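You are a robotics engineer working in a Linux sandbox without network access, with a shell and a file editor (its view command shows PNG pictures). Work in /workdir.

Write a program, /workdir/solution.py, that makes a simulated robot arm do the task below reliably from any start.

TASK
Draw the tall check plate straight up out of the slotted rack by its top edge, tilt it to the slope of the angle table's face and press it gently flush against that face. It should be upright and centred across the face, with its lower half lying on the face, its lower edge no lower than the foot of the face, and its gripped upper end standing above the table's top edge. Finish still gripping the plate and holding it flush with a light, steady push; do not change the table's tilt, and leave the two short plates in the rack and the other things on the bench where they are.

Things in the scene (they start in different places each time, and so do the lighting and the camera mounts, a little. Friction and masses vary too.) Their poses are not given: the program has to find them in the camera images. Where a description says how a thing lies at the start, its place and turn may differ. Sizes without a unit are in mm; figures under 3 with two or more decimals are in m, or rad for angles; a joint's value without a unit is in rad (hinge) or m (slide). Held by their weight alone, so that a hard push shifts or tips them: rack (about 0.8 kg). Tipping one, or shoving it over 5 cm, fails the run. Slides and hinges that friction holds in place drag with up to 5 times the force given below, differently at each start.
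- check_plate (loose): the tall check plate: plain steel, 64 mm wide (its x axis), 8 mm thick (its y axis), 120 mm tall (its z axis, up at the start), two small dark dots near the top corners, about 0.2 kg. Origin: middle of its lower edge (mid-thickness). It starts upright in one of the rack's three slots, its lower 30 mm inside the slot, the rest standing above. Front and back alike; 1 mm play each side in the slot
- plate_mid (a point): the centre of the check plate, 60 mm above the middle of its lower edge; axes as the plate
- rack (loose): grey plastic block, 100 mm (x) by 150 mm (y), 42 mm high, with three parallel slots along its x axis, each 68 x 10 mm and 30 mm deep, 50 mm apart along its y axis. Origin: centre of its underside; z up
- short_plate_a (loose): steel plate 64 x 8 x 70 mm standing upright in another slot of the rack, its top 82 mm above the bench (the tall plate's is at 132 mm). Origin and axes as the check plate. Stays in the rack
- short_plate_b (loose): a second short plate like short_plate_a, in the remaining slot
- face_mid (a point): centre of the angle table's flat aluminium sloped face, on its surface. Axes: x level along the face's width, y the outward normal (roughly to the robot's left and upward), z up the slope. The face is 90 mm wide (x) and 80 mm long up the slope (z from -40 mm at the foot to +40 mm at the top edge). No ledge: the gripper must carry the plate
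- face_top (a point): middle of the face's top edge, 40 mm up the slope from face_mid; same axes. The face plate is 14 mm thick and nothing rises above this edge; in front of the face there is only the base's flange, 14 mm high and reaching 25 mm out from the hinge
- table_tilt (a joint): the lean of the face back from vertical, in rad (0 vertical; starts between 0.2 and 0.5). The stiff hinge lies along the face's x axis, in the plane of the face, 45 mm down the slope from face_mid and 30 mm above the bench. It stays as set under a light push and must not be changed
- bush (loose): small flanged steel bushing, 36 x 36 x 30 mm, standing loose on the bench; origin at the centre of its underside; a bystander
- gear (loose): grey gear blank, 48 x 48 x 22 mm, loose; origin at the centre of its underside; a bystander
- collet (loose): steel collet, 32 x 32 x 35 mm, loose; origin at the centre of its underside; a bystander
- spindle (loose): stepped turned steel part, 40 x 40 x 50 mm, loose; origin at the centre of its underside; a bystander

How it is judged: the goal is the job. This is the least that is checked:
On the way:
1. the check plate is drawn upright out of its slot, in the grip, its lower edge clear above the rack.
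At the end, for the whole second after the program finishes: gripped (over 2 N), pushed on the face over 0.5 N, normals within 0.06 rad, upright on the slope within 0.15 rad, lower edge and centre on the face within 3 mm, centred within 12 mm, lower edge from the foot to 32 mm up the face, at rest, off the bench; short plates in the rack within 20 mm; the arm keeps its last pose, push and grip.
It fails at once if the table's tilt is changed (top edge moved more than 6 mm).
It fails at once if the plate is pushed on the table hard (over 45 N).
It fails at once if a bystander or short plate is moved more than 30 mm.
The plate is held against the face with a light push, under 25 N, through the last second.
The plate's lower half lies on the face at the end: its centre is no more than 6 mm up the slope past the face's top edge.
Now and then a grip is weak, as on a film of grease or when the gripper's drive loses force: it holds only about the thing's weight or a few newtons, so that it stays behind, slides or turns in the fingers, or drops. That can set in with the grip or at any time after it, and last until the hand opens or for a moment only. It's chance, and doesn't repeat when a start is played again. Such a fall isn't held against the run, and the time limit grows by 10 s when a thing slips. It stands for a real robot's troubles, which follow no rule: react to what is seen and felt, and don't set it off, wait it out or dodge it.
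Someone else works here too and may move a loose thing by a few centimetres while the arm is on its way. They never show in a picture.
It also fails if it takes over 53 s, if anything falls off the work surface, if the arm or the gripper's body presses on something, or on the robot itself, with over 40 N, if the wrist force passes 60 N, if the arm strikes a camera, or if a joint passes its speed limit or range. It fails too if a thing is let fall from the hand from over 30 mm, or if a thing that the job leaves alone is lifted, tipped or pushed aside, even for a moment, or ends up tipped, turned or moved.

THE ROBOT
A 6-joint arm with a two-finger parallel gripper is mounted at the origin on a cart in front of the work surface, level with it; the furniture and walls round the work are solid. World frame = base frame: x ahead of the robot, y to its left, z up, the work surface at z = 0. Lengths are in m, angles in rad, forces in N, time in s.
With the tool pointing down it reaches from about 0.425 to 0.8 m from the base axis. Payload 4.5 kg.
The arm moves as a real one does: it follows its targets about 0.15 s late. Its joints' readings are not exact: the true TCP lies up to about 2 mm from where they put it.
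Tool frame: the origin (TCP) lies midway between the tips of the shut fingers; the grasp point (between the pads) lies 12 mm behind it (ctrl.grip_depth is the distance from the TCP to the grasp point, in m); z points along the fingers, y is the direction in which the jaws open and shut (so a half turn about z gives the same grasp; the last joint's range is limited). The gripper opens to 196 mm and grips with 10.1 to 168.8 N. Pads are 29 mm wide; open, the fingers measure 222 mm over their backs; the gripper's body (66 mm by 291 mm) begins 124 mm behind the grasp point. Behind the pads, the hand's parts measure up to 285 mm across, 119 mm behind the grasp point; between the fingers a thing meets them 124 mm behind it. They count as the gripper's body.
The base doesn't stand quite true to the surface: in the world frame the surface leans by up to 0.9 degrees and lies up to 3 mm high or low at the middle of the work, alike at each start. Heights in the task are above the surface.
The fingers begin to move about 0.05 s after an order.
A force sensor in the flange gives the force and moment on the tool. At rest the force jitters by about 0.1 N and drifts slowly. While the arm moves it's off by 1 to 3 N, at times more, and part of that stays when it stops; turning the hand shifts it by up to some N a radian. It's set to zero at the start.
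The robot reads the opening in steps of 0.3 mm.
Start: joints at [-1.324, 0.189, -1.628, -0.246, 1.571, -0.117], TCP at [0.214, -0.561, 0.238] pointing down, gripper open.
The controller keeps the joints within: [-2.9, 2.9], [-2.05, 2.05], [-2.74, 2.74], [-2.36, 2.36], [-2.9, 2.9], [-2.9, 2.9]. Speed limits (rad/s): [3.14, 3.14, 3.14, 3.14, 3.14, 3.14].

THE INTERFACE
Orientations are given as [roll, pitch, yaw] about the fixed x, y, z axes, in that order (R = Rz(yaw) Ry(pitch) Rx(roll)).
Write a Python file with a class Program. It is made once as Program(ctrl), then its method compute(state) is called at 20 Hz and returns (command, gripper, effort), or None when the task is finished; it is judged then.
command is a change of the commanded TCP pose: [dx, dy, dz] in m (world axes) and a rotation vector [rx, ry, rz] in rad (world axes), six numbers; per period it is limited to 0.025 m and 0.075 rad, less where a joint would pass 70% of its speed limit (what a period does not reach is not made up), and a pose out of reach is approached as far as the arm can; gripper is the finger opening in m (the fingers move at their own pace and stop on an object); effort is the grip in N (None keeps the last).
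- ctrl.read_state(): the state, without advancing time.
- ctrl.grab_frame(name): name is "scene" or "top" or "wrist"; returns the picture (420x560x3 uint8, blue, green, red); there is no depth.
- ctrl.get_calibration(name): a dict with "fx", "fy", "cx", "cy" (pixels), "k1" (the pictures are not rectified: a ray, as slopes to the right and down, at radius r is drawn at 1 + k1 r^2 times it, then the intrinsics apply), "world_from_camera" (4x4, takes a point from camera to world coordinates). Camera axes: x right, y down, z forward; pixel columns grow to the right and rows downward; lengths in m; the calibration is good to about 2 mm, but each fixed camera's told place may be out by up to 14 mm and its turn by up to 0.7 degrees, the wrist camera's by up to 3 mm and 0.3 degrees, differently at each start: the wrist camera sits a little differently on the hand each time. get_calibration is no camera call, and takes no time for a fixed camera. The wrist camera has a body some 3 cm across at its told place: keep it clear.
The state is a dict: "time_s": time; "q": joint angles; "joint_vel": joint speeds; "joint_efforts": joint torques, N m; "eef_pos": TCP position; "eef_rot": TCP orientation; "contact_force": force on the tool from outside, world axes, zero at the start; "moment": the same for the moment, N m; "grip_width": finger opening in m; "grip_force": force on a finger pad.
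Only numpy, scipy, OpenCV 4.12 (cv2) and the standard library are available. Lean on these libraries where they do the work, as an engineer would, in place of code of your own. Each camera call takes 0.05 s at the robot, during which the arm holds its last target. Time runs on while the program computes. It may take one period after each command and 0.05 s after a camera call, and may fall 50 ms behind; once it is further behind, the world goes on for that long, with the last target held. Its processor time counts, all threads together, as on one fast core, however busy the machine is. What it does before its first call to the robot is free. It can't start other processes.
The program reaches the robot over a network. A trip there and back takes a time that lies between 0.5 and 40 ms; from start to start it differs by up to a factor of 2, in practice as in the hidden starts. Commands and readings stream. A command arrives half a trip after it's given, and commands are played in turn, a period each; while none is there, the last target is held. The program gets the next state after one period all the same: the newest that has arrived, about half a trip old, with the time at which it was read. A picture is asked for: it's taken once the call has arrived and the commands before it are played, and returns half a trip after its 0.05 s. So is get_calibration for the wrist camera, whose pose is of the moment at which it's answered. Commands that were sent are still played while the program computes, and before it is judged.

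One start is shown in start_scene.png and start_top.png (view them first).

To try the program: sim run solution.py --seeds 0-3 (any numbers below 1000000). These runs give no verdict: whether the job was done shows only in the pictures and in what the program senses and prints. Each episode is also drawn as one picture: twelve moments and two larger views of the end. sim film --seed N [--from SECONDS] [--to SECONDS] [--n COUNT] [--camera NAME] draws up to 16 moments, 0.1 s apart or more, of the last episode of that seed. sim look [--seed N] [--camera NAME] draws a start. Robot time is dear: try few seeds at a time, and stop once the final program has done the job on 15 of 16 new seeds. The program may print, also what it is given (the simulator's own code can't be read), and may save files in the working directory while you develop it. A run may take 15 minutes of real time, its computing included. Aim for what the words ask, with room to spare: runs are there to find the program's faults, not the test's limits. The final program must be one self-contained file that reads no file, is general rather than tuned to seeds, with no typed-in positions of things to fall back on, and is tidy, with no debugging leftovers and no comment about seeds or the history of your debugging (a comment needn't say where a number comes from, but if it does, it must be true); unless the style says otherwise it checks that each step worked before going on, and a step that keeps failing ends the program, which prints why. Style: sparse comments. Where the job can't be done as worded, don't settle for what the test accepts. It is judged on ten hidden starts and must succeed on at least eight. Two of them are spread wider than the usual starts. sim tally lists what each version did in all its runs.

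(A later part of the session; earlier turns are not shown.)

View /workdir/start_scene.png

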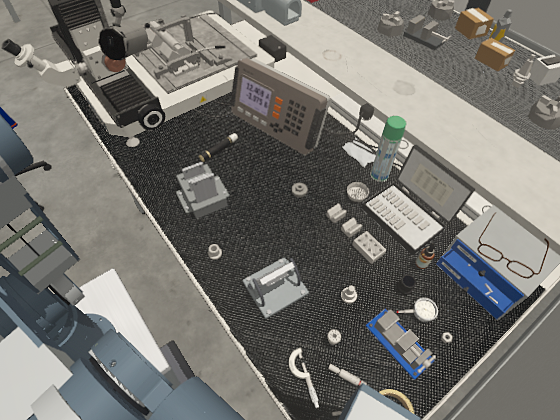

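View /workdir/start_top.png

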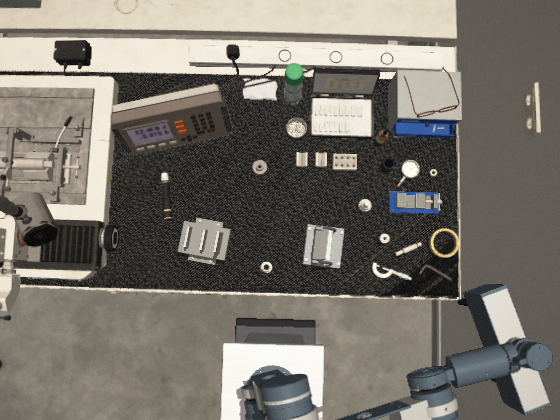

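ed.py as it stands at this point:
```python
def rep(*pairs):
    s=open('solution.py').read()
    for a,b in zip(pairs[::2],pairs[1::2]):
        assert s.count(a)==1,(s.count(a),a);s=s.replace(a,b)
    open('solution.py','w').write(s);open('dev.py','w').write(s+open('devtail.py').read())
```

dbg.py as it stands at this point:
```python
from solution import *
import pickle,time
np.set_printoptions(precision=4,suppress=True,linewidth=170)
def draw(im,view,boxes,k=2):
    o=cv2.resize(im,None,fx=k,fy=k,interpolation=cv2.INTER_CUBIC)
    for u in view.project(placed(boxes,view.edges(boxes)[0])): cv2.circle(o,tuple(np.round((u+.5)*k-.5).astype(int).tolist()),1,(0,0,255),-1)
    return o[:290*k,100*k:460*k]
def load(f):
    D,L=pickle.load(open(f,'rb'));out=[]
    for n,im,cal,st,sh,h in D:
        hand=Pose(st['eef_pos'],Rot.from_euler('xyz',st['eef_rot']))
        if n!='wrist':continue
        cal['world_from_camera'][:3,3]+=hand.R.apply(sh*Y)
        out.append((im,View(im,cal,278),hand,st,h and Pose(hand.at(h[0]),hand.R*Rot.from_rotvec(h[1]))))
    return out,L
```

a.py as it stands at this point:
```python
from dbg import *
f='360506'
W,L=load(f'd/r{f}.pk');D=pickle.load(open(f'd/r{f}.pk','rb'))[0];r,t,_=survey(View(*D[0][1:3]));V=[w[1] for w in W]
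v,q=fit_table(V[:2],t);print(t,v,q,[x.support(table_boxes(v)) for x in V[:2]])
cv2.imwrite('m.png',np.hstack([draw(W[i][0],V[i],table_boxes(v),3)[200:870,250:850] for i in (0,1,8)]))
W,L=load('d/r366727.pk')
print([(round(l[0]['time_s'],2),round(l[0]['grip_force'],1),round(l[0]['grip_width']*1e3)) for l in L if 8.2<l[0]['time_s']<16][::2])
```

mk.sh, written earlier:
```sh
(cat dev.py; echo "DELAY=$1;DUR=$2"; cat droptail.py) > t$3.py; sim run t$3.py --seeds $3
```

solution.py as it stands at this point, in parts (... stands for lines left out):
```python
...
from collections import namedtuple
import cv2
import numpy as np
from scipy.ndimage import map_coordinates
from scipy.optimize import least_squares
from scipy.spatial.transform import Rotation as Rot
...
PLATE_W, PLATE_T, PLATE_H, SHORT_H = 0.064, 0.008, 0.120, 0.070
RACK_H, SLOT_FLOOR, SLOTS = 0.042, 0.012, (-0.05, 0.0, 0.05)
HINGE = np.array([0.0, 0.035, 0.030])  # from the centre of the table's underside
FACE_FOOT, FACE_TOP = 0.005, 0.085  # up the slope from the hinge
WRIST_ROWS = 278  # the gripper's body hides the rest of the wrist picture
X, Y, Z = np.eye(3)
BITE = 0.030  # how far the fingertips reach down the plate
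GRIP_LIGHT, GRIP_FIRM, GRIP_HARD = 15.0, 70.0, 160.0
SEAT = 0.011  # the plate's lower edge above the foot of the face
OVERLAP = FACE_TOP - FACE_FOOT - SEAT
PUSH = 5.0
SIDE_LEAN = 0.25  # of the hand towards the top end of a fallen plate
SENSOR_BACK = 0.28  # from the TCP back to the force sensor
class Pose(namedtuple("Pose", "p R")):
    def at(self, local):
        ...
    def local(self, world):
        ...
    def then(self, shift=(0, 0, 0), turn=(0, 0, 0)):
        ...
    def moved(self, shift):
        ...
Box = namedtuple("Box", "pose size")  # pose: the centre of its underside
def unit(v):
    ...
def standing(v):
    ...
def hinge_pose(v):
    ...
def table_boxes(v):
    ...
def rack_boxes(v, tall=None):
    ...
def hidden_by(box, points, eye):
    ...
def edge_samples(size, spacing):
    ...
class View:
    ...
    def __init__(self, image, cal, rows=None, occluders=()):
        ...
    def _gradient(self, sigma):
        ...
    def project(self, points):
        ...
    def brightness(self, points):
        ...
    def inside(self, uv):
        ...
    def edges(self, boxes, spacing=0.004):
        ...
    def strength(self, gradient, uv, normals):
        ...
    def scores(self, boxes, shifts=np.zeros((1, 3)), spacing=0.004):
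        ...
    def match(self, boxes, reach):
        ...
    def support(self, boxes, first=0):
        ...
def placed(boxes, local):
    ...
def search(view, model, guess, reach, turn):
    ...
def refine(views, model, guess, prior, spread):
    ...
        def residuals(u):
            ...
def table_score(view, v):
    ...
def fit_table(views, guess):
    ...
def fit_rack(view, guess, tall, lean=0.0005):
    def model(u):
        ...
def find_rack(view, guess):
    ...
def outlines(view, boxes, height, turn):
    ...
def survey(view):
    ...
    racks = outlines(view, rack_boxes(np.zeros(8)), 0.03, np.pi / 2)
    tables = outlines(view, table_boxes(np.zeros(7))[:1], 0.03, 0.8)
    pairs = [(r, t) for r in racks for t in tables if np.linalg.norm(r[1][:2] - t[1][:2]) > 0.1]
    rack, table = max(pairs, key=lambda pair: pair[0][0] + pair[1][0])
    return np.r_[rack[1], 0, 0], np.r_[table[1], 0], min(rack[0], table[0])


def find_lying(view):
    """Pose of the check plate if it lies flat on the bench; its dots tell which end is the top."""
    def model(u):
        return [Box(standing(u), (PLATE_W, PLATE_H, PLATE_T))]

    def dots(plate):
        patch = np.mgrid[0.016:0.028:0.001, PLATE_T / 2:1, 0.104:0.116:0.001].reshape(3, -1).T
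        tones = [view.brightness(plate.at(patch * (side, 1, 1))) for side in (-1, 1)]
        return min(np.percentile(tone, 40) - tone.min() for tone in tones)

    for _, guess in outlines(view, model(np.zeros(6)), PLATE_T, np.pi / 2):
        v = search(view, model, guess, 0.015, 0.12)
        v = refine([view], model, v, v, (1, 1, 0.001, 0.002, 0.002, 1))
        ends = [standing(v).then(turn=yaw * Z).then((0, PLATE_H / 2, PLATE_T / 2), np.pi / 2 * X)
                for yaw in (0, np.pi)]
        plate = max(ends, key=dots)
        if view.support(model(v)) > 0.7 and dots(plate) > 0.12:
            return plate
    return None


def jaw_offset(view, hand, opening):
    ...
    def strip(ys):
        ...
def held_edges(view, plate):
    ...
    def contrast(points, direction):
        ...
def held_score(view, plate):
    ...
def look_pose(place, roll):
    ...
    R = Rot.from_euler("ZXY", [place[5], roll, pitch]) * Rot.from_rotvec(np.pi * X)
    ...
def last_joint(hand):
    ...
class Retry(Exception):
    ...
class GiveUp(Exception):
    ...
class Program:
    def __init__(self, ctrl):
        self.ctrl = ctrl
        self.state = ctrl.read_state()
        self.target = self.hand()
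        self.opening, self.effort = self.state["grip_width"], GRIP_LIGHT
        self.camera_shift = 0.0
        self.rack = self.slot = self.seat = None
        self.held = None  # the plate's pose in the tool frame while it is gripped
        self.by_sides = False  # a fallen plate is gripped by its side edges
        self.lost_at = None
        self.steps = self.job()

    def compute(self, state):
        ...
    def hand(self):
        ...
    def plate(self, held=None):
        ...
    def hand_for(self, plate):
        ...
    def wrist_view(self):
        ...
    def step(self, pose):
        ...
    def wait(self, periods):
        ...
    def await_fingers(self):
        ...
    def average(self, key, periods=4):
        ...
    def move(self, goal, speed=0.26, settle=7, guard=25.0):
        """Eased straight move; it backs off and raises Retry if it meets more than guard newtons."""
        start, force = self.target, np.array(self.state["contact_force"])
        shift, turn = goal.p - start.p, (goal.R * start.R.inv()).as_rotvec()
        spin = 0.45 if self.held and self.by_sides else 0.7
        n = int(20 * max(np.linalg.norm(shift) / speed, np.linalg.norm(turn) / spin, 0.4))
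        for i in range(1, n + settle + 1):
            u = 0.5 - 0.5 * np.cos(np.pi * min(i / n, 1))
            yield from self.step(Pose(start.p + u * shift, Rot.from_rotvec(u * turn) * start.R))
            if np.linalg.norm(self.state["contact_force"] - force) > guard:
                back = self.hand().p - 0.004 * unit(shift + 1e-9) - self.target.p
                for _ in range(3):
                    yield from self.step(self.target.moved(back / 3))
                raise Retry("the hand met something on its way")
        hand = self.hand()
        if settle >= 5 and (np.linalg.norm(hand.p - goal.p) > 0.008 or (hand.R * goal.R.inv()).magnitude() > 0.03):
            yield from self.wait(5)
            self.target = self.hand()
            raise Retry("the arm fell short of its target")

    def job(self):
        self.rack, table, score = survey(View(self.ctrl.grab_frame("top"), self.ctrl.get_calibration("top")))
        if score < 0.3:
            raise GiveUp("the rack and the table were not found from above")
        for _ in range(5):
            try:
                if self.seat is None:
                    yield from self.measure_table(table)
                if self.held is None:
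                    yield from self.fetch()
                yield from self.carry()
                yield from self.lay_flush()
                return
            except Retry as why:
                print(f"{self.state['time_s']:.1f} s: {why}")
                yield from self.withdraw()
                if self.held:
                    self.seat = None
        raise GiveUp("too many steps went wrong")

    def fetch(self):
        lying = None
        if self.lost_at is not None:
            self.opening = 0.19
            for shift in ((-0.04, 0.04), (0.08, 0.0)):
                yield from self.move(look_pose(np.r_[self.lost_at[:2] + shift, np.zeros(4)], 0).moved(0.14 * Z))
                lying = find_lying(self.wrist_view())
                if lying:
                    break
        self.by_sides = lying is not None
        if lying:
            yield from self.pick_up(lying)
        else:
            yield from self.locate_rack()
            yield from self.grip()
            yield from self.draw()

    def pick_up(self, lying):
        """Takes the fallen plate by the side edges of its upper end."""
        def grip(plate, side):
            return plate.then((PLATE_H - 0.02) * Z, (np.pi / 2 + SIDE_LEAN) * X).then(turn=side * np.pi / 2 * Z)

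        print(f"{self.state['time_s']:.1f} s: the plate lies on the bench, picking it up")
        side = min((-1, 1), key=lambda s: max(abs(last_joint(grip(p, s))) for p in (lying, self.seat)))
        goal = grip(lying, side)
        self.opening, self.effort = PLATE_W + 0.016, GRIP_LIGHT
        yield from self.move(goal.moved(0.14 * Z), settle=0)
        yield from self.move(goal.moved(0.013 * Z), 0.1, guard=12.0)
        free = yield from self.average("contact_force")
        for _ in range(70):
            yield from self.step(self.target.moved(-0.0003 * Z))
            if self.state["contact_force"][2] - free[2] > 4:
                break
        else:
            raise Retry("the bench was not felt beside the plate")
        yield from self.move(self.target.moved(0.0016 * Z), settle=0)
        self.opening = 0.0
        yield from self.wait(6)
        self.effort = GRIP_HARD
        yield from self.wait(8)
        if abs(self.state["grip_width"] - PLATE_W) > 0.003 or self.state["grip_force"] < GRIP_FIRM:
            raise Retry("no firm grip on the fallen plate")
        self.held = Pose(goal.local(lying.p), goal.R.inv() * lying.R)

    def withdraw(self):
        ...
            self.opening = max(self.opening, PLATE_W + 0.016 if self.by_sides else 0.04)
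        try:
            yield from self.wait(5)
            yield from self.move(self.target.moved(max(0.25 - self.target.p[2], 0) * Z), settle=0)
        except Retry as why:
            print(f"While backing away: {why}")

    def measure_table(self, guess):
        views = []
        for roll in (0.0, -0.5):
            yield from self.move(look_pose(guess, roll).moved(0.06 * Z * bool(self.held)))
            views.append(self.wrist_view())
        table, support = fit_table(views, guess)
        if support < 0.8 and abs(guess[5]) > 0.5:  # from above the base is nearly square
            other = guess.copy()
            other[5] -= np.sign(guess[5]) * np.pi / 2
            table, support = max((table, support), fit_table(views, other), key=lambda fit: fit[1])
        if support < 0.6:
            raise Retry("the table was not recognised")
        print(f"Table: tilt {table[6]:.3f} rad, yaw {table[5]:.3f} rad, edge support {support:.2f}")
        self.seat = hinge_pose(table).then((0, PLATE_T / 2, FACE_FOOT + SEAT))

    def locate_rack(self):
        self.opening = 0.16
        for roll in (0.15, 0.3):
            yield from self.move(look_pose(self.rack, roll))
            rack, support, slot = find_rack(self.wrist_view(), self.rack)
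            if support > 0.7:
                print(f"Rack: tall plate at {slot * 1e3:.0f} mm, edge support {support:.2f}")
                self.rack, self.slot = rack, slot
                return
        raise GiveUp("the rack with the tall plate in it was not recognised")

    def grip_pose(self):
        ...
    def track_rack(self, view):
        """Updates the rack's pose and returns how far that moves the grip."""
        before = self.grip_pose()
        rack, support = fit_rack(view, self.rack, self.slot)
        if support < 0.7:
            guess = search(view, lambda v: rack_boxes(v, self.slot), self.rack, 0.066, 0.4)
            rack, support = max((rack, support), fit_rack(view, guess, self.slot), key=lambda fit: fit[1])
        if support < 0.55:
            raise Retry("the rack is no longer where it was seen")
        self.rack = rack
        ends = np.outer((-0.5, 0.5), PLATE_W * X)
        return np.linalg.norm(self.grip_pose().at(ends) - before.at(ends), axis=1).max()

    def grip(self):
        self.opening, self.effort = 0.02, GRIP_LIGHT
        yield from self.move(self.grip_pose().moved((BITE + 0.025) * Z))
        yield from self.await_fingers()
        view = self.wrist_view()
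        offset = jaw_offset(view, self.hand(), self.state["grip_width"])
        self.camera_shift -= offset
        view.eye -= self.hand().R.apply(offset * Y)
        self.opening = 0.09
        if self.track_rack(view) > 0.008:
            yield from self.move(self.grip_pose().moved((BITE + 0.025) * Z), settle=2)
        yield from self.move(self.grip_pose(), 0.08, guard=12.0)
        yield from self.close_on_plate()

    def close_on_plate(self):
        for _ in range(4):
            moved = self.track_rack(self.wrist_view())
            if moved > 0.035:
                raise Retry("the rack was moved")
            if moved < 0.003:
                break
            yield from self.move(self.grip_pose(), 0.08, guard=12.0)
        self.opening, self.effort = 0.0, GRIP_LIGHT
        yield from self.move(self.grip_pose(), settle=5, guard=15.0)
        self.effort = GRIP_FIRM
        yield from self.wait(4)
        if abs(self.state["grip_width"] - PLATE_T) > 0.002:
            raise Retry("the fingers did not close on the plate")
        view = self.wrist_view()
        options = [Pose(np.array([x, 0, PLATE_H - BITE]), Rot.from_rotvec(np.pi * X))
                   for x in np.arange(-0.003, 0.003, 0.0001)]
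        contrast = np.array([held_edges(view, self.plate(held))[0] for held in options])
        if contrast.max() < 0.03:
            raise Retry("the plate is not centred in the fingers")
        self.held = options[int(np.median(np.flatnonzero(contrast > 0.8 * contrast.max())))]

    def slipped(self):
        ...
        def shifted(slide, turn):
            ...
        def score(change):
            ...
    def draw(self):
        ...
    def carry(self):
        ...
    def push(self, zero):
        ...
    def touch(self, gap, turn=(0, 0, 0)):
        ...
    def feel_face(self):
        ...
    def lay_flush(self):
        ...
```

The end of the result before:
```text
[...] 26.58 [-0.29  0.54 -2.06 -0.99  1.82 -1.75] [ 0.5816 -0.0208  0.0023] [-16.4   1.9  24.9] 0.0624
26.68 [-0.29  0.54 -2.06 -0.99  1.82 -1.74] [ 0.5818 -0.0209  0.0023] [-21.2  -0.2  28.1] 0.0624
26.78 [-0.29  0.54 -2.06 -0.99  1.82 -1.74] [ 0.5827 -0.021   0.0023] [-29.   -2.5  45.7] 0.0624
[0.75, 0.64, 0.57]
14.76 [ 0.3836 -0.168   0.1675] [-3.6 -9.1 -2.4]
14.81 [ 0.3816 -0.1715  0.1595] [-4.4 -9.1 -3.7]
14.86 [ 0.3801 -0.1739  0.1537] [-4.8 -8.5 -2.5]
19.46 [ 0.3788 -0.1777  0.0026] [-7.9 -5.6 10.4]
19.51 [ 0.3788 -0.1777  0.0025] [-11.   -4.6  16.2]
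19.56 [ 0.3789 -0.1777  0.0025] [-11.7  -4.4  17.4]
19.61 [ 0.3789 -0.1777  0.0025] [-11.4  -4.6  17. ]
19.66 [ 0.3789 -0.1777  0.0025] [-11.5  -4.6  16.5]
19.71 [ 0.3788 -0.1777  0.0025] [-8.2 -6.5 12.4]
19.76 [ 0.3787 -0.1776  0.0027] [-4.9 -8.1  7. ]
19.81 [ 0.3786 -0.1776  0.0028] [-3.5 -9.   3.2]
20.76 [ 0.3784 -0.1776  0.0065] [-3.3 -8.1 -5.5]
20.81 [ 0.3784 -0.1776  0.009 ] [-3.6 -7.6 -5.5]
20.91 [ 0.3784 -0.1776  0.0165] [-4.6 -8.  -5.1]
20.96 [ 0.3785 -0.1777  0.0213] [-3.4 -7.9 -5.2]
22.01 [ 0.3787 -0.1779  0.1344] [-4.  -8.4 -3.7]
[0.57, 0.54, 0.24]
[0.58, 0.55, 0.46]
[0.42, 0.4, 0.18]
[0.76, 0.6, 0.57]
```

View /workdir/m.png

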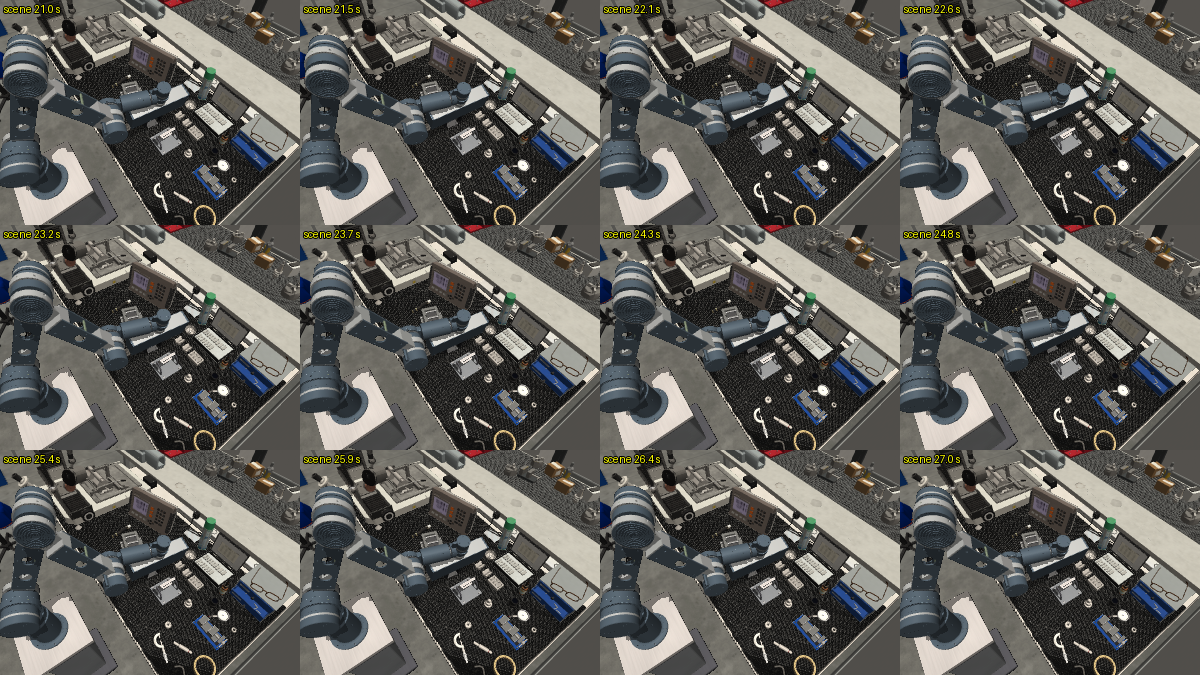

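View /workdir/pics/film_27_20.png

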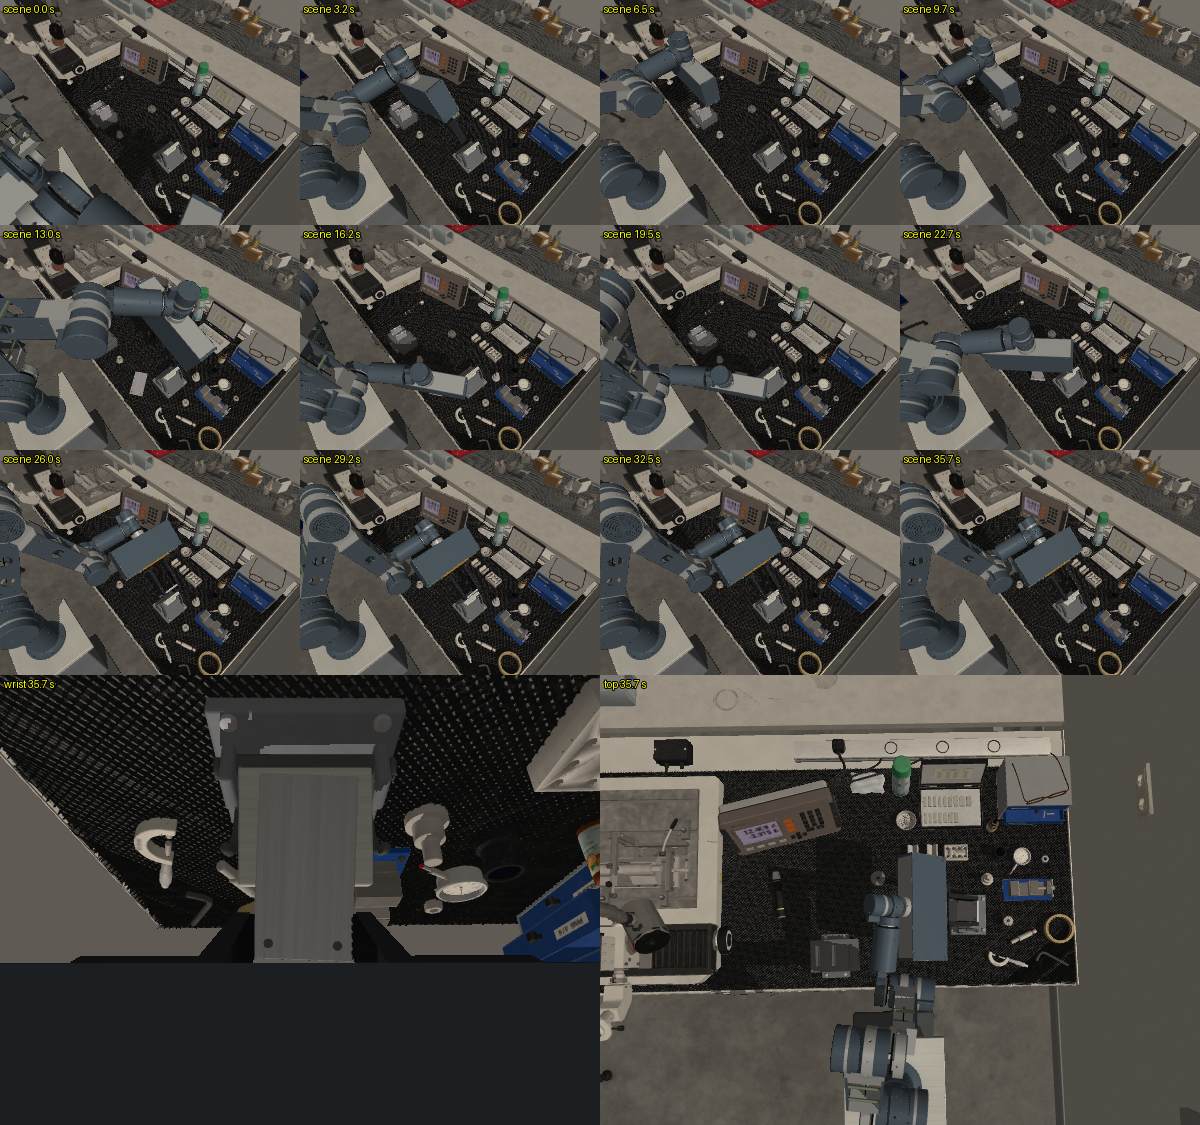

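```bash
cd /workdir; python3 - <<'E'
from ed import rep
rep('''            if np.linalg.norm(self.state["contact_force"] - force) > guard:
                back = self.hand().p - 0.004 * unit(shift + 1e-9) - self.target.p
''','''            felt = self.state["contact_force"]
            if (force - felt) @ unit(shift + 1e-9) > guard or np.linalg.norm(felt) > 35:
                back = self.hand().p + 0.004 * unit(felt) - self.target.p
''',
'raises Retry if it meets more than guard newtons','raises Retry if more than guard newtons oppose it',
'''        yield from self.move(goal.moved(0.013 * Z), 0.1, guard=12.0)
''','''        yield from self.move(goal.moved(0.007 * Z), 0.07, guard=10.0)
''',
'''        yield from self.move(self.target.moved(0.0016 * Z), settle=0)
''','''        yield from self.step(self.target.moved(0.002 * Z))
        yield from self.wait(5)
        for _ in range(10):
            if self.state["contact_force"][2] - free[2] > 1.5:
                yield from self.step(self.target.moved(0.0002 * Z))
''',
'free[2] > 4:','free[2] > 3:',
'''        return min(np.percentile(tone, 40) - tone.min() for tone in tones)
''','''        darkest, ground, lightest = np.percentile(tones, (0, 40, 90), axis=1)
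        return (ground - darkest - 2 * (lightest - ground)).min()
''',
'''    for _, guess in outlines(view, model''','''    for score, guess in outlines(view, model''',
'''        if view.support(model(v)) > 0.7 and dots(plate) > 0.12:
            return plate
    return None
''','''        if score > 0.5 and view.support(model(v)) > 0.7 and dots(plate) > 0.1:
            return plate
    return None


def room_beside(view, plate):
    """Whether bare mat shows where the fingers would flank the lying plate's upper end."""
    patch = np.mgrid[0.042:0.056:0.002, 0:1, 0.086:0.116:0.002].reshape(3, -1).T
    steel = np.median(view.brightness(plate.at(patch - 0.049 * X)))
    return all(np.percentile(view.brightness(plate.at(patch * (side, 1, 1))), 70) < steel - 0.3
               for side in (-1, 1))
''',
'''                lying = find_lying(self.wrist_view())
                if lying:
                    break
''','''                view = self.wrist_view()
                lying = find_lying(view)
                if lying:
                    if not room_beside(view, lying):
                        raise GiveUp("the plate fell where the fingers have no room beside it")
                    break
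''',
'''"the rack with the tall plate in it was not recognised"''','''"the tall plate was not found"''')
E
python3 -c "
from dbg import *
import glob
for f in glob.glob('d/r*.pk'):
    W,L=load(f)
    for i in (0,1,2,3,-4,-3,-2,-1):
        p=find_lying(W[i][1])
        if p: print(f,i,p.p,p.R.apply(Z),room_beside(W[i][1],p))
"; sh mk.sh 5.0 0.4 21;  sh mk.sh 1.2 0.1 22; sh mk.sh 1.6 0.05 23
```

```text
d/r362526.pk -2 [ 0.5396 -0.1062  0.0049] [-0.9634 -0.268   0.0002] False
d/r371857.pk -2 [ 0.539  -0.1648  0.0047] [-0.9591 -0.283   0.0001] False
d/r371857.pk -1 [ 0.5389 -0.1646  0.0042] [-0.9585 -0.285   0.0001] True
d/r364051.pk -1 [ 0.566  -0.038   0.0039] [-0.9992 -0.041   0.    ] True
d/r386466.pk -1 [0.5928 0.0793 0.0046] [-0.1147 -0.9934 -0.0002] True
d/r382486.pk -2 [ 0.6623 -0.1662  0.0047] [-0.974   0.2266  0.0001] False
d/r382486.pk -1 [ 0.6622 -0.1661  0.0042] [-0.9742  0.2257  0.0001] True
d/r394317.pk -2 [0.4603 0.2312 0.0033] [-0.9996 -0.0276  0.0001] False
d/r394317.pk -1 [ 0.4566 -0.1147  0.0048] [-0.7803 -0.6254  0.0001] True
seed 21: ran (39.95 s, 1.21 s of it while the program computed)
  peaks (forces smoothed over 0.04 s; joint_speed as a share of its limit): {'wrist_N': 13.5, 'joint_speed': 0.51}
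  printed:
    Table: tilt 0.390 rad, yaw -0.038 rad, edge support 0.90
    Rack: tall plate at 50 mm, edge support 0.91
      trk 1.2 0.92 0.0;  trk 0.6 0.91 0.0;  chk 9.8 [0.61 0.44] 2.54 70.0;  chk 10.6 [0.6  0.02] 2.0 70.0;  chk 13.6 [0.7  0.15] 1.8 70.0;  chk 14.5 [0.74 0.31] 1.99 70.0;16.1 s: the plate left the fingers
    17.7 s: the plate lies on the bench, picking it up
      side [ 0.07  0.31 -1.84 -0.44  0.65  1.75] [ 0.3 -2.  -1.8]
      side [ 0.05  0.48 -1.97 -0.75  0.65  1.72] [ 0.5 -2.5 -1.6]
    Touch corrects the face's normal by 0.001 rad
      side [ 0.03  0.49 -1.98 -0.81  0.64  1.69] [-0.8  3.6  1.9]
    Flush: gap 0.4 mm, push 4.0 N, grip 160 N
    d/r386466.pk rack [ 0.609  0.226 -0.327] seat [ 0.58  -0.125  0.044]
seed 21 drawn, picture: /workdir/pics/film_29_21.png
1 run
seed 22: ran (14.52 s, 0.79 s of it while the program computed)
  peaks (forces smoothed over 0.04 s; joint_speed as a share of its limit): {'wrist_N': 4.89, 'joint_speed': 0.4}
  printed:
    Table: tilt 0.225 rad, yaw -0.212 rad, edge support 0.80
    Rack: tall plate at -50 mm, edge support 0.94
      trk 0.5 0.9 -0.3;  trk 0.8 0.96 -0.3;  chk 9.3 [0.35 0.06] 2.17 70.0;  chk 10.1 [0.34 0.11] 2.39 70.0;11.6 s: the plate left the fingers
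    Stopped: the plate fell where the fingers have no room beside it
    d/r384727.pk rack [0.632 0.204 0.128] seat [ 0.451 -0.021  0.047]
seed 22 drawn, picture: /workdir/pics/film_30_22.png
1 run
seed 23: ran (23.17 s, 1.24 s of it while the program computed)
  peaks (forces smoothed over 0.04 s; joint_speed as a share of its limit): {'wrist_N': 5.56, 'joint_speed': 0.55}
  printed:
    Table: tilt 0.388 rad, yaw -0.336 rad, edge support 0.85
    Rack: tall plate at 50 mm, edge support 0.86
      trk 2.2 0.85 -0.2;  trk 1.3 0.88 -0.2;  chk 9.3 [0.4  0.33] 2.62 70.0;  chk 10.1 [0.4 0. ] 2.16 70.0;13.0 s: the plate slid 4 mm and turned -0.01 rad
      chk 13.0 [0.43 0.48] 2.86 69.9;  chk 14.1 [0.37 0.29] 2.76 159.9;Touch corrects the face's normal by 0.022 rad
      chk 21.8 [0.35 0.29] 2.7 160.0;Flush: gap 0.2 mm, push 5.6 N, grip 160 N
    d/r369802.pk rack [ 0.615  0.183 -0.309] seat [ 0.529 -0.132  0.047]
seed 23 drawn, picture: /workdir/pics/film_31_23.png
1 run
```

```bash
cd /workdir; python3 -c "
from dbg import *
W,L=load('d/r384727.pk');im,v=W[-1][:2];p=find_lying(v);print(p.p,p.R.apply(Z))
patch = np.mgrid[0.042:0.056:0.002, 0:1, 0.086:0.116:0.002].reshape(3, -1).T
o=cv2.resize(im[:290],None,fx=2.5,fy=2.5)
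for u in v.project(p.at(np.r_[patch,patch*(-1,1,1)])): cv2.circle(o,tuple((u*2.5).astype(int).tolist()),1,(0,0,255))
cv2.imwrite('m.png',np.vstack([o[:,100:1300],cv2.imread('pics/film_29_21.png')[675:]]))"
```

View /workdir/m.png

```text
[0.5522 0.0448 0.0039] [ 0.0005 -1.      0.0002]
```

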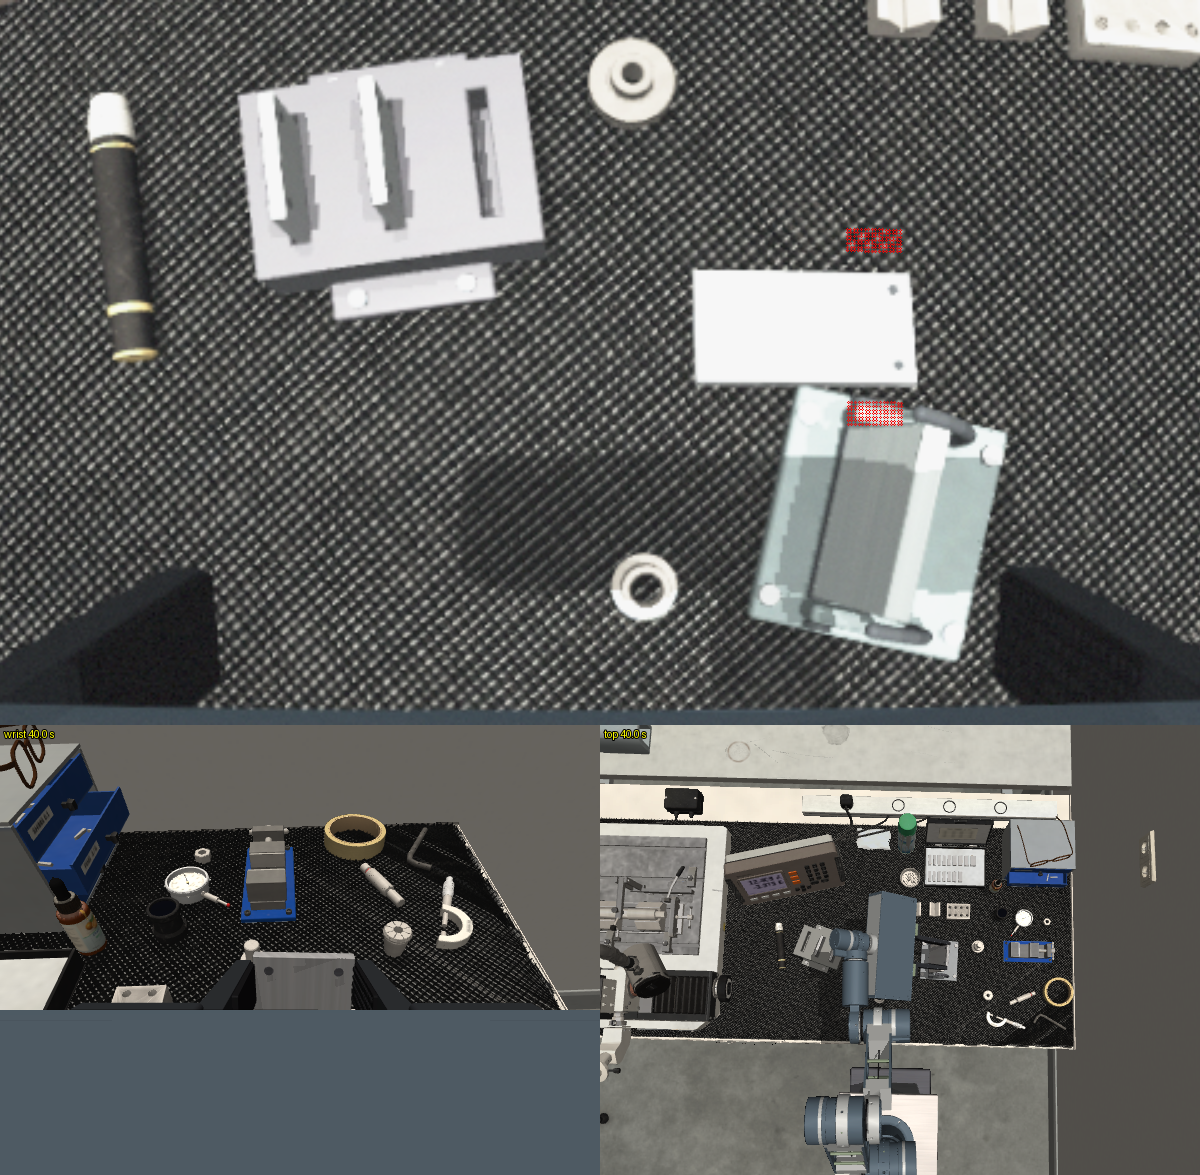

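```bash
cd /workdir; python3 - <<'E'
from ed import rep
rep('def find_lying(view):','def find_lying(view, taken):',
'''        v = search(view, model, guess, 0.015, 0.12)
''','''        if score < 0.5 or any(np.linalg.norm(guess[:2] - place[:2]) < 0.075 for place in taken):
            continue
        v = search(view, model, guess, 0.015, 0.12)
''','if score > 0.5 and view.support','if view.support',
'find_lying(view)\n','find_lying(view, (self.rack, self.table))\n',
'self.rack = self.slot = self.seat = None','self.rack = self.slot = self.table = None\n        self.seat = None  # the plate\'s pose when it lies flush on the face',
'''        self.rack, table, score = survey(View(self.ctrl.grab_frame("top"), self.ctrl.get_calibration("top")))
''','''        top = View(self.ctrl.grab_frame("top"), self.ctrl.get_calibration("top"))
        self.rack, self.table, score = survey(top)
''',
'self.measure_table(table)','self.measure_table()',
'''    def measure_table(self, guess):
        views = []
''','''    def measure_table(self):
        guess, views = self.table, []
''',
'''        self.seat = hinge_pose(table)''','''        self.table = table
        self.seat = hinge_pose(table)''')
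E
cat > a.py <<'E'
from dbg import *
import glob
rng=np.random.default_rng(0)
for f in sorted(glob.glob('d/r*.pk'))[:14]:
    W,L=load(f);D=pickle.load(open(f,'rb'))[0];r,t,_=survey(View(*D[0][1:3]));r0,q,tall=find_rack(W[2][1],r);out=[]
    for i in (2,3,4):
      for k in range(3):
        a=rng.uniform(0,6.28);g=(r if i==2 else r0).copy();g[:2]+=rng.uniform(.015,.045)*np.array([np.cos(a),np.sin(a)]);g[5]+=rng.uniform(-.2,.2)
        im,v,h,st,_=W[i];m=st['grip_width']/2+.008;v.occluders=[Box(h.then((0,y,-.13)),(.036,.02,.133)) for y in(-m,m)]
        if i==2: u,q,tl=find_rack(v,g);out.append(round(np.linalg.norm(u[:2]-r0[:2])*1e3) if tl==tall and q>.7 else 'X');continue
        P=Program.__new__(Program);P.rack=g;P.slot=tall
        try:P.track_rack(v);out.append(round(np.linalg.norm(P.rack[:2]-r0[:2])*1e3))
        except Retry:out.append('R')
    print(f,out)
E
python3 a.py; sh mk.sh 1.6 0.075 24
```

```text
d/r355671.pk [0, 0, 0, 1, 1, 1, 2, 2, 2]
d/r360506.pk [0, 0, 0, 2, 2, 2, 2, 2, 2]
d/r362526.pk [0, 0, 0, 1, 1, 1, 1, 1, 1]
d/r362745.pk [0, 0, 0, 1, 1, 1, 2, 2, 2]
d/r364051.pk [0, 0, 0, 1, 1, 1, 1, 1, 1]
d/r364445.pk [0, 0, 0, 1, 1, 1, 2, 2, 2]
d/r366727.pk [0, 0, 0, 0, 0, 0, 1, 1, 1]
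d/r368321.pk [0, 0, 0, 1, 1, 1, 1, 1, 1]
d/r369802.pk [0, 0, 0, 2, 2, 2, 2, 2, 2]
d/r371857.pk [0, 0, 0, 1, 1, 1, 3, 3, 3]
d/r376624.pk [0, 0, 0, 1, 1, 1, 1, 1, 1]
d/r377296.pk [0, 0, 0, 1, 1, 1, 3, 3, 3]
d/r382486.pk [0, 0, 0, 1, 1, 1, 2, 2, 2]
d/r383182.pk [0, 0, 0, 1, 1, 19, 3, 3, 3]
seed 24: ran (22.83 s, 0.75 s of it while the program computed)
  peaks (forces smoothed over 0.04 s; joint_speed as a share of its limit): {'wrist_N': 5.51, 'joint_speed': 0.45}
  printed:
    Table: tilt 0.334 rad, yaw 0.105 rad, edge support 0.91
    Rack: tall plate at 0 mm, edge support 0.95
      trk 3.8 0.91 2.8;  trk 0.9 0.89 2.8;  chk 9.6 [0.61 0.38] 2.45 70.0;  chk 10.4 [0.6  0.04] 2.08 70.0;  chk 12.5 [0.24 0.37] 2.57 69.9;  chk 13.5 [0.35 0.37] 2.54 69.9;Touch corrects the face's normal by 0.007 rad
      chk 21.4 [0.34 0.4 ] 2.48 70.0;Flush: gap 0.1 mm, push 5.4 N, grip 70 N
    d/r382317.pk rack [0.588 0.193 0.01 ] seat [ 0.616 -0.035  0.042]
seed 24 drawn, picture: /workdir/pics/film_32_24.png
1 run
```

```bash
cd /workdir; python3 - <<'E'
from ed import rep
rep('''        if support < 0.7:
            guess = search''','''        if support < 0.83:
            guess = search''')
E
sim run solution.py --seeds 1000-1007 | tee f1.txt | grep -v 'printed:'
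```

```text
seed 1000: ran (25.77 s, 1.03 s of it while the program computed)
  peaks (forces smoothed over 0.04 s; joint_speed as a share of its limit): {'wrist_N': 5.53, 'joint_speed': 0.42}
    Table: tilt 0.405 rad, yaw -0.236 rad, edge support 0.88
    Rack: tall plate at 50 mm, edge support 0.86
    9.3 s: weak grip, setting the plate back to grip it again
    Touch corrects the face's normal by 0.011 rad
    Flush: gap 0.2 mm, push 5.7 N, grip 70 N
seed 1001: ran (22.82 s, 1.09 s of it while the program computed)
  peaks (forces smoothed over 0.04 s; joint_speed as a share of its limit): {'wrist_N': 5.65, 'joint_speed': 0.37}
    Table: tilt 0.471 rad, yaw -0.156 rad, edge support 0.83
    Rack: tall plate at 50 mm, edge support 0.93
    Touch corrects the face's normal by 0.019 rad
    Flush: gap 0.2 mm, push 5.3 N, grip 70 N
seed 1002: ran (23.08 s, 1.07 s of it while the program computed)
  peaks (forces smoothed over 0.04 s; joint_speed as a share of its limit): {'wrist_N': 5.42, 'joint_speed': 0.38}
    Table: tilt 0.420 rad, yaw -0.172 rad, edge support 0.75
    Rack: tall plate at -50 mm, edge support 0.93
    Touch corrects the face's normal by 0.014 rad
    Flush: gap 0.2 mm, push 5.5 N, grip 70 N
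seed 1003: ran (22.56 s, 1.02 s of it while the program computed)
  peaks (forces smoothed over 0.04 s; joint_speed as a share of its limit): {'wrist_N': 5.34, 'joint_speed': 0.43}
    Table: tilt 0.413 rad, yaw 0.336 rad, edge support 0.95
    Rack: tall plate at -50 mm, edge support 0.85
    Touch corrects the face's normal by 0.005 rad
    Flush: gap 0.2 mm, push 5.7 N, grip 70 N
seed 1004: ran (22.5 s, 0.77 s of it while the program computed)
  peaks (forces smoothed over 0.04 s; joint_speed as a share of its limit): {'wrist_N': 5.72, 'joint_speed': 0.4}
    Table: tilt 0.348 rad, yaw 0.185 rad, edge support 0.86
    Rack: tall plate at 0 mm, edge support 0.81
    Touch corrects the face's normal by 0.011 rad
    Flush: gap 0.2 mm, push 5.7 N, grip 70 N
seed 1005: ran (22.5 s, 0.8 s of it while the program computed)
  peaks (forces smoothed over 0.04 s; joint_speed as a share of its limit): {'wrist_N': 6.47, 'joint_speed': 0.47}
    Table: tilt 0.297 rad, yaw 0.013 rad, edge support 0.79
    Rack: tall plate at 50 mm, edge support 0.91
    Touch corrects the face's normal by 0.028 rad
    Flush: gap 0.5 mm, push 4.9 N, grip 70 N
seed 1006: ran (22.75 s, 1.02 s of it while the program computed)
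  peaks (forces smoothed over 0.04 s; joint_speed as a share of its limit): {'wrist_N': 5.46, 'joint_speed': 0.38}
    Table: tilt 0.460 rad, yaw 0.203 rad, edge support 0.90
    Rack: tall plate at -50 mm, edge support 0.88
    Touch corrects the face's normal by 0.005 rad
    Flush: gap 0.3 mm, push 5.6 N, grip 70 N
seed 1007: ran (23.55 s, 0.88 s of it while the program computed)
  peaks (forces smoothed over 0.04 s; joint_speed as a share of its limit): {'wrist_N': 5.4, 'joint_speed': 0.4}
    Table: tilt 0.415 rad, yaw 0.091 rad, edge support 0.93
    Rack: tall plate at 0 mm, edge support 0.94
    Touch corrects the face's normal by 0.007 rad
    Flush: gap 0.2 mm, push 5.4 N, grip 70 N
seed 1000 drawn, picture: /workdir/pics/film_40_1000.png
seed 1001 drawn, picture: /workdir/pics/film_40_1001.png
seed 1002 drawn, picture: /workdir/pics/film_40_1002.png
seed 1003 drawn, picture: /workdir/pics/film_40_1003.png
seed 1004 drawn, picture: /workdir/pics/film_40_1004.png
seed 1005 drawn, picture: /workdir/pics/film_40_1005.png
seed 1006 drawn, picture: /workdir/pics/film_40_1006.png
seed 1007 drawn, picture: /workdir/pics/film_40_1007.png
8 run
```

```bash
cd /workdir; sim run solution.py --seeds 1008-1015 | tee f2.txt | grep -v 'printed:\|drawn'; python3 -c "
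import cv2,numpy as np,glob
o=[cv2.resize(cv2.imread(glob.glob(f'pics/film_*_{s}.png')[0])[795:965,200:440],None,fx=2,fy=2,interpolation=2) for s in range(1000,1016)]
cv2.imwrite('m.png',cv2.convertScaleAbs(np.vstack([np.hstack(o[i:i+4]) for i in range(0,16,4)]),alpha=1.4))"
```

View /workdir/m.png

```text
seed 1008: ran (23.57 s, 0.93 s of it while the program computed)
  peaks (forces smoothed over 0.04 s; joint_speed as a share of its limit): {'wrist_N': 5.81, 'joint_speed': 0.35}
    Table: tilt 0.418 rad, yaw 0.161 rad, edge support 0.88
    Rack: tall plate at -50 mm, edge support 0.86
    Touch corrects the face's normal by 0.003 rad
    Flush: gap 0.0 mm, push 5.8 N, grip 70 N
seed 1009: ran (22.1 s, 0.87 s of it while the program computed)
  peaks (forces smoothed over 0.04 s; joint_speed as a share of its limit): {'wrist_N': 5.34, 'joint_speed': 0.38}
    Table: tilt 0.322 rad, yaw -0.336 rad, edge support 0.83
    Rack: tall plate at -50 mm, edge support 0.94
    Touch corrects the face's normal by 0.002 rad
    Flush: gap 0.2 mm, push 5.5 N, grip 70 N
seed 1010: ran (22.5 s, 0.92 s of it while the program computed)
  peaks (forces smoothed over 0.04 s; joint_speed as a share of its limit): {'wrist_N': 5.42, 'joint_speed': 0.36}
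    Table: tilt 0.468 rad, yaw 0.332 rad, edge support 0.85
    Rack: tall plate at 0 mm, edge support 0.94
    Touch corrects the face's normal by 0.003 rad
    Flush: gap 0.2 mm, push 5.6 N, grip 70 N
seed 1011: ran (22.29 s, 0.87 s of it while the program computed)
  peaks (forces smoothed over 0.04 s; joint_speed as a share of its limit): {'wrist_N': 5.77, 'joint_speed': 0.39}
    Table: tilt 0.248 rad, yaw 0.168 rad, edge support 0.87
    Rack: tall plate at -50 mm, edge support 0.92
    Touch corrects the face's normal by 0.002 rad
    Flush: gap 0.2 mm, push 5.5 N, grip 70 N
seed 1012: ran (23.59 s, 0.88 s of it while the program computed)
  peaks (forces smoothed over 0.04 s; joint_speed as a share of its limit): {'wrist_N': 5.37, 'joint_speed': 0.37}
    Table: tilt 0.356 rad, yaw 0.084 rad, edge support 0.75
    Rack: tall plate at 50 mm, edge support 0.86
    Touch corrects the face's normal by 0.010 rad
    Flush: gap 0.2 mm, push 5.5 N, grip 70 N
seed 1013: ran (25.42 s, 0.89 s of it while the program computed)
  peaks (forces smoothed over 0.04 s; joint_speed as a share of its limit): {'wrist_N': 5.19, 'joint_speed': 0.38}
    Table: tilt 0.381 rad, yaw 0.223 rad, edge support 0.86
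    Rack: tall plate at -50 mm, edge support 0.87
    8.9 s: weak grip, setting the plate back to grip it again
    Touch corrects the face's normal by 0.010 rad
    Flush: gap 0.1 mm, push 5.0 N, grip 70 N
seed 1014: ran (23.12 s, 0.92 s of it while the program computed)
  peaks (forces smoothed over 0.04 s; joint_speed as a share of its limit): {'wrist_N': 5.08, 'joint_speed': 0.38}
    Table: tilt 0.303 rad, yaw 0.352 rad, edge support 0.89
    Rack: tall plate at 0 mm, edge support 0.92
    Touch corrects the face's normal by 0.006 rad
    Flush: gap 0.2 mm, push 5.0 N, grip 70 N
seed 1015: ran (22.22 s, 1.03 s of it while the program computed)
  peaks (forces smoothed over 0.04 s; joint_speed as a share of its limit): {'wrist_N': 5.76, 'joint_speed': 0.43}
    Table: tilt 0.274 rad, yaw 0.088 rad, edge support 0.94
    Rack: tall plate at 0 mm, edge support 0.95
    Touch corrects the face's normal by 0.003 rad
    Flush: gap 0.2 mm, push 5.4 N, grip 70 N
8 run
```

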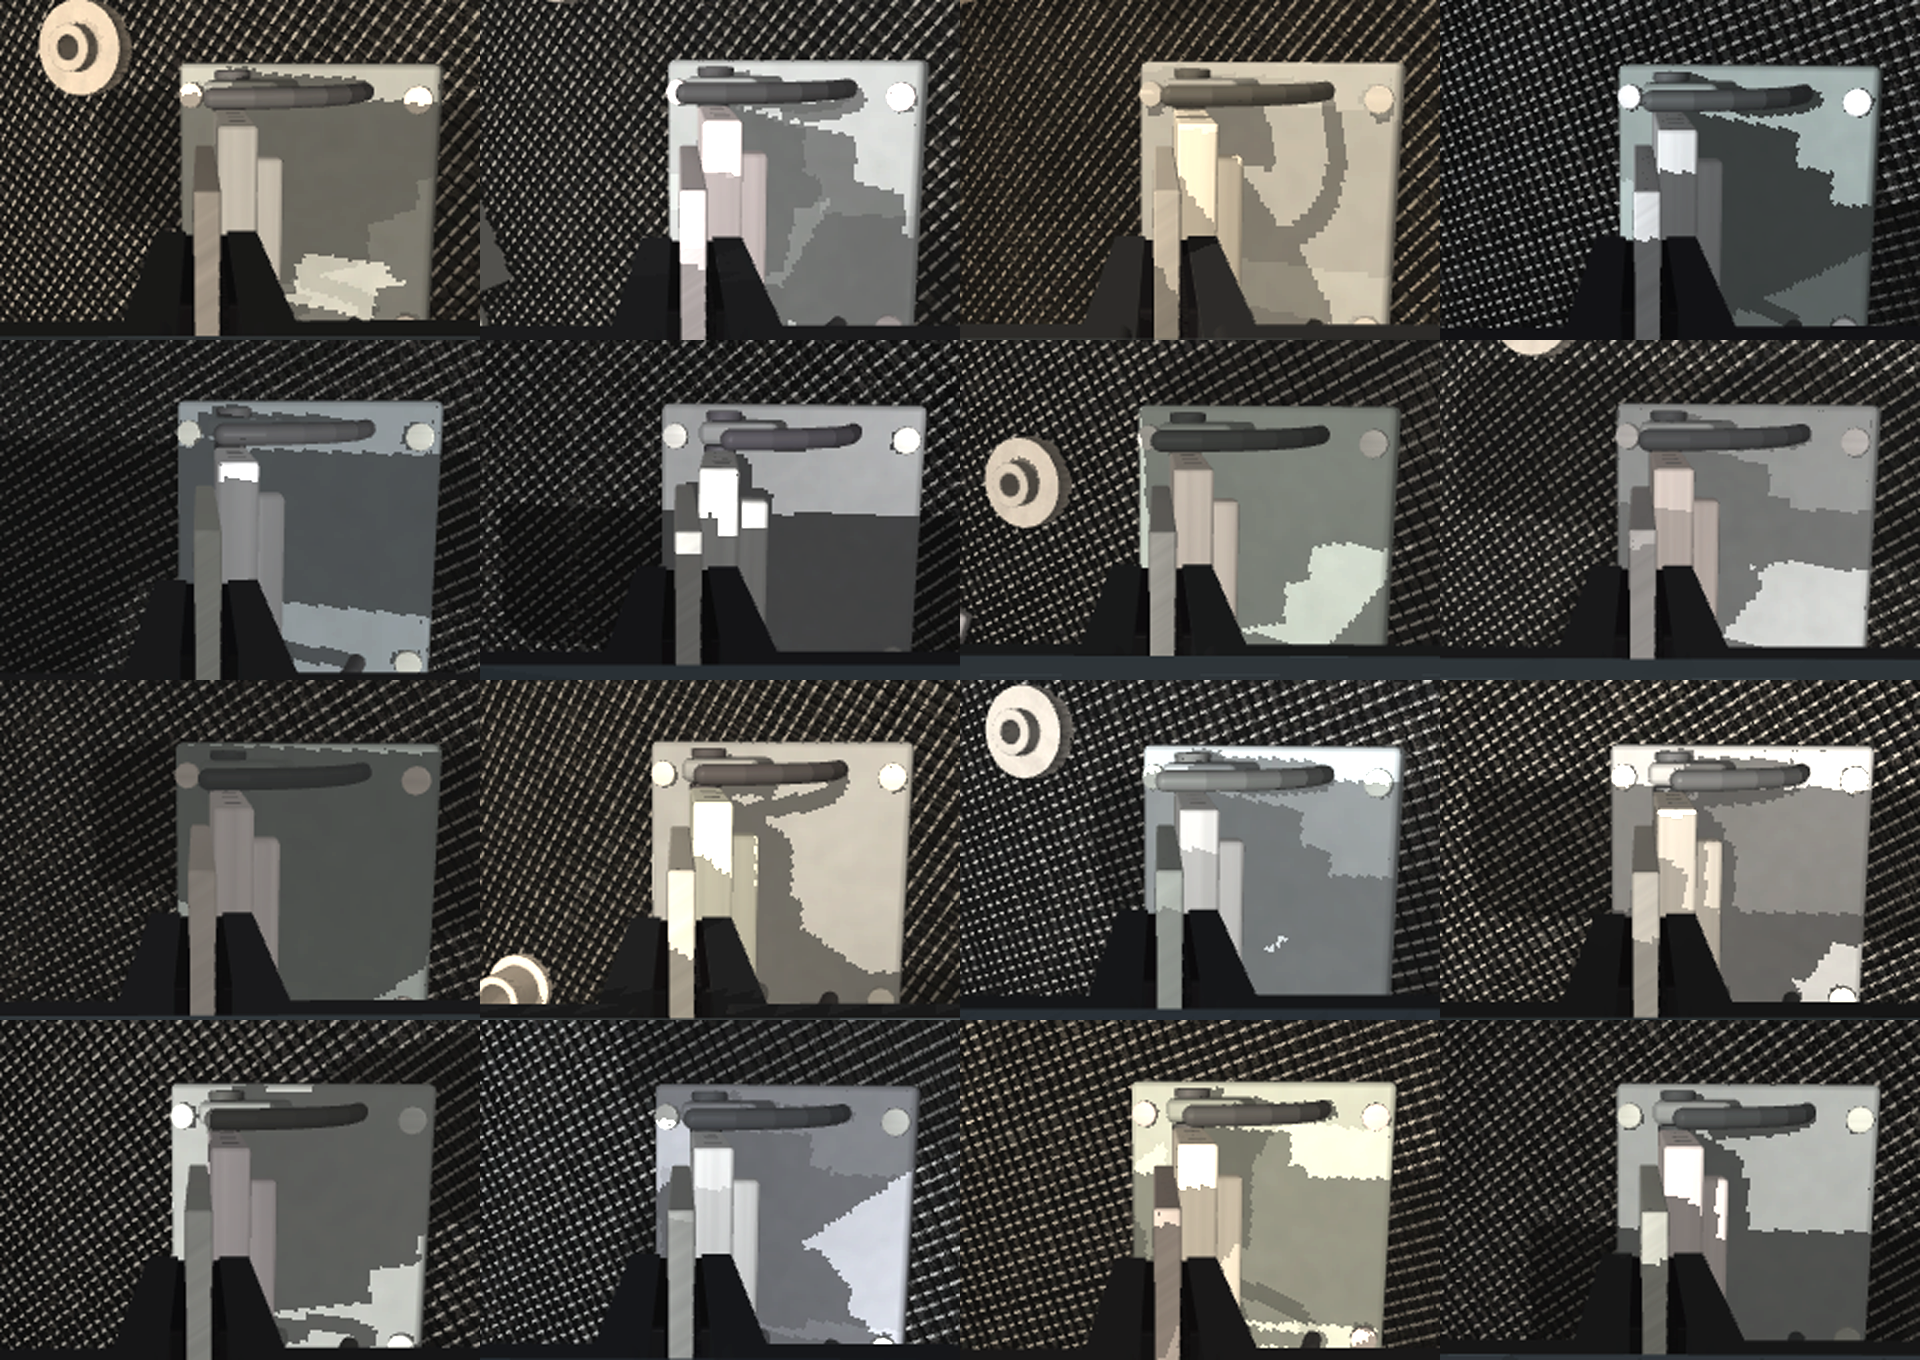

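```bash
cd /workdir; grep -n -i 'seed\|pickle\|open(\|debug' solution.py; grep -n '#' solution.py; wc -l solution.py; sim tally | tail -30; mkdir -p scratch; mv a.py p?.py t2?.py tb.py vis.py mot*.py dev*.py droptail.py dbg.py ed.py mk.sh m*.png *.txt d scratch/; ls
```

```text
14:HINGE = np.array([0.0, 0.035, 0.030])  # from the centre of the table's underside
15:FACE_FOOT, FACE_TOP = 0.005, 0.085  # up the slope from the hinge
16:WRIST_ROWS = 278  # the gripper's body hides the rest of the wrist picture
19:BITE = 0.030  # how far the fingertips reach down the plate
21:SEAT = 0.011  # the plate's lower edge above the foot of the face
24:SIDE_LEAN = 0.25  # of the hand towards the top end of a fallen plate
25:SENSOR_BACK = 0.28  # from the TCP back to the force sensor
42:Box = namedtuple("Box", "pose size")  # pose: the centre of its underside
104:        # The opening removes the mat's bright weave; the root evens out light and shade.
383:        self.seat = None  # the plate's pose when it lies flush on the face
384:        self.held = None  # the plate's pose in the tool frame while it is gripped
385:        self.by_sides = False  # a fallen plate is gripped by its side edges
552:        if support < 0.8 and abs(guess[5]) > 0.5:  # from above the base is nearly square
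671:        height = 0.100 if in_front and not self.by_sides else 0.135  # over the short plates, or over the table too
739 solution.py
versions 1-4: 12 runs
version 5, dev.py: 10 runs, on seeds 7-16; peak wrist force 12 N, highest fall 1 mm, largest shift of a thing to be left alone 0 mm
version 6, dev.py: 1 runs, on seeds 11; peak wrist force 6 N, highest fall 0 mm, largest shift of a thing to be left alone 0 mm
version 7, t20.py: 1 runs, on seeds 20; peak wrist force 4 N, highest fall 59 mm, largest shift of a thing to be left alone 0 mm
version 8, t21.py: 1 runs, on seeds 21; peak wrist force 5 N, highest fall 4 mm, largest shift of a thing to be left alone 0 mm
version 9, t22.py: 1 runs, on seeds 22; peak wrist force 6 N, highest fall 72 mm, largest shift of a thing to be left alone 0 mm
version 10, t20.py: 1 runs, on seeds 20; peak wrist force 20 N, highest fall 62 mm, largest shift of a thing to be left alone 0 mm
version 11, t21.py: 1 runs, on seeds 21; peak wrist force 57 N, highest fall 3 mm, largest shift of a thing to be left alone 1 mm
version 12, t21.py: 1 runs, on seeds 21; peak wrist force 14 N, highest fall 9 mm, largest shift of a thing to be left alone 0 mm
version 13, t22.py: 1 runs, on seeds 22; peak wrist force 5 N, highest fall 63 mm, largest shift of a thing to be left alone 0 mm
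version 14, t23.py: 1 runs, on seeds 23; peak wrist force 6 N, highest fall 0 mm, largest shift of a thing to be left alone 0 mm
version 15, t24.py: 1 runs, on seeds 24; peak wrist force 6 N, highest fall 0 mm, largest shift of a thing to be left alone 0 mm
version 16, solution.py as it stands: 16 runs, on seeds 1000-1015; peak wrist force 6 N, highest fall 0 mm, largest shift of a thing to be left alone 0 mm
pics
scratch
solution.py
start_scene.png
start_top.png
```

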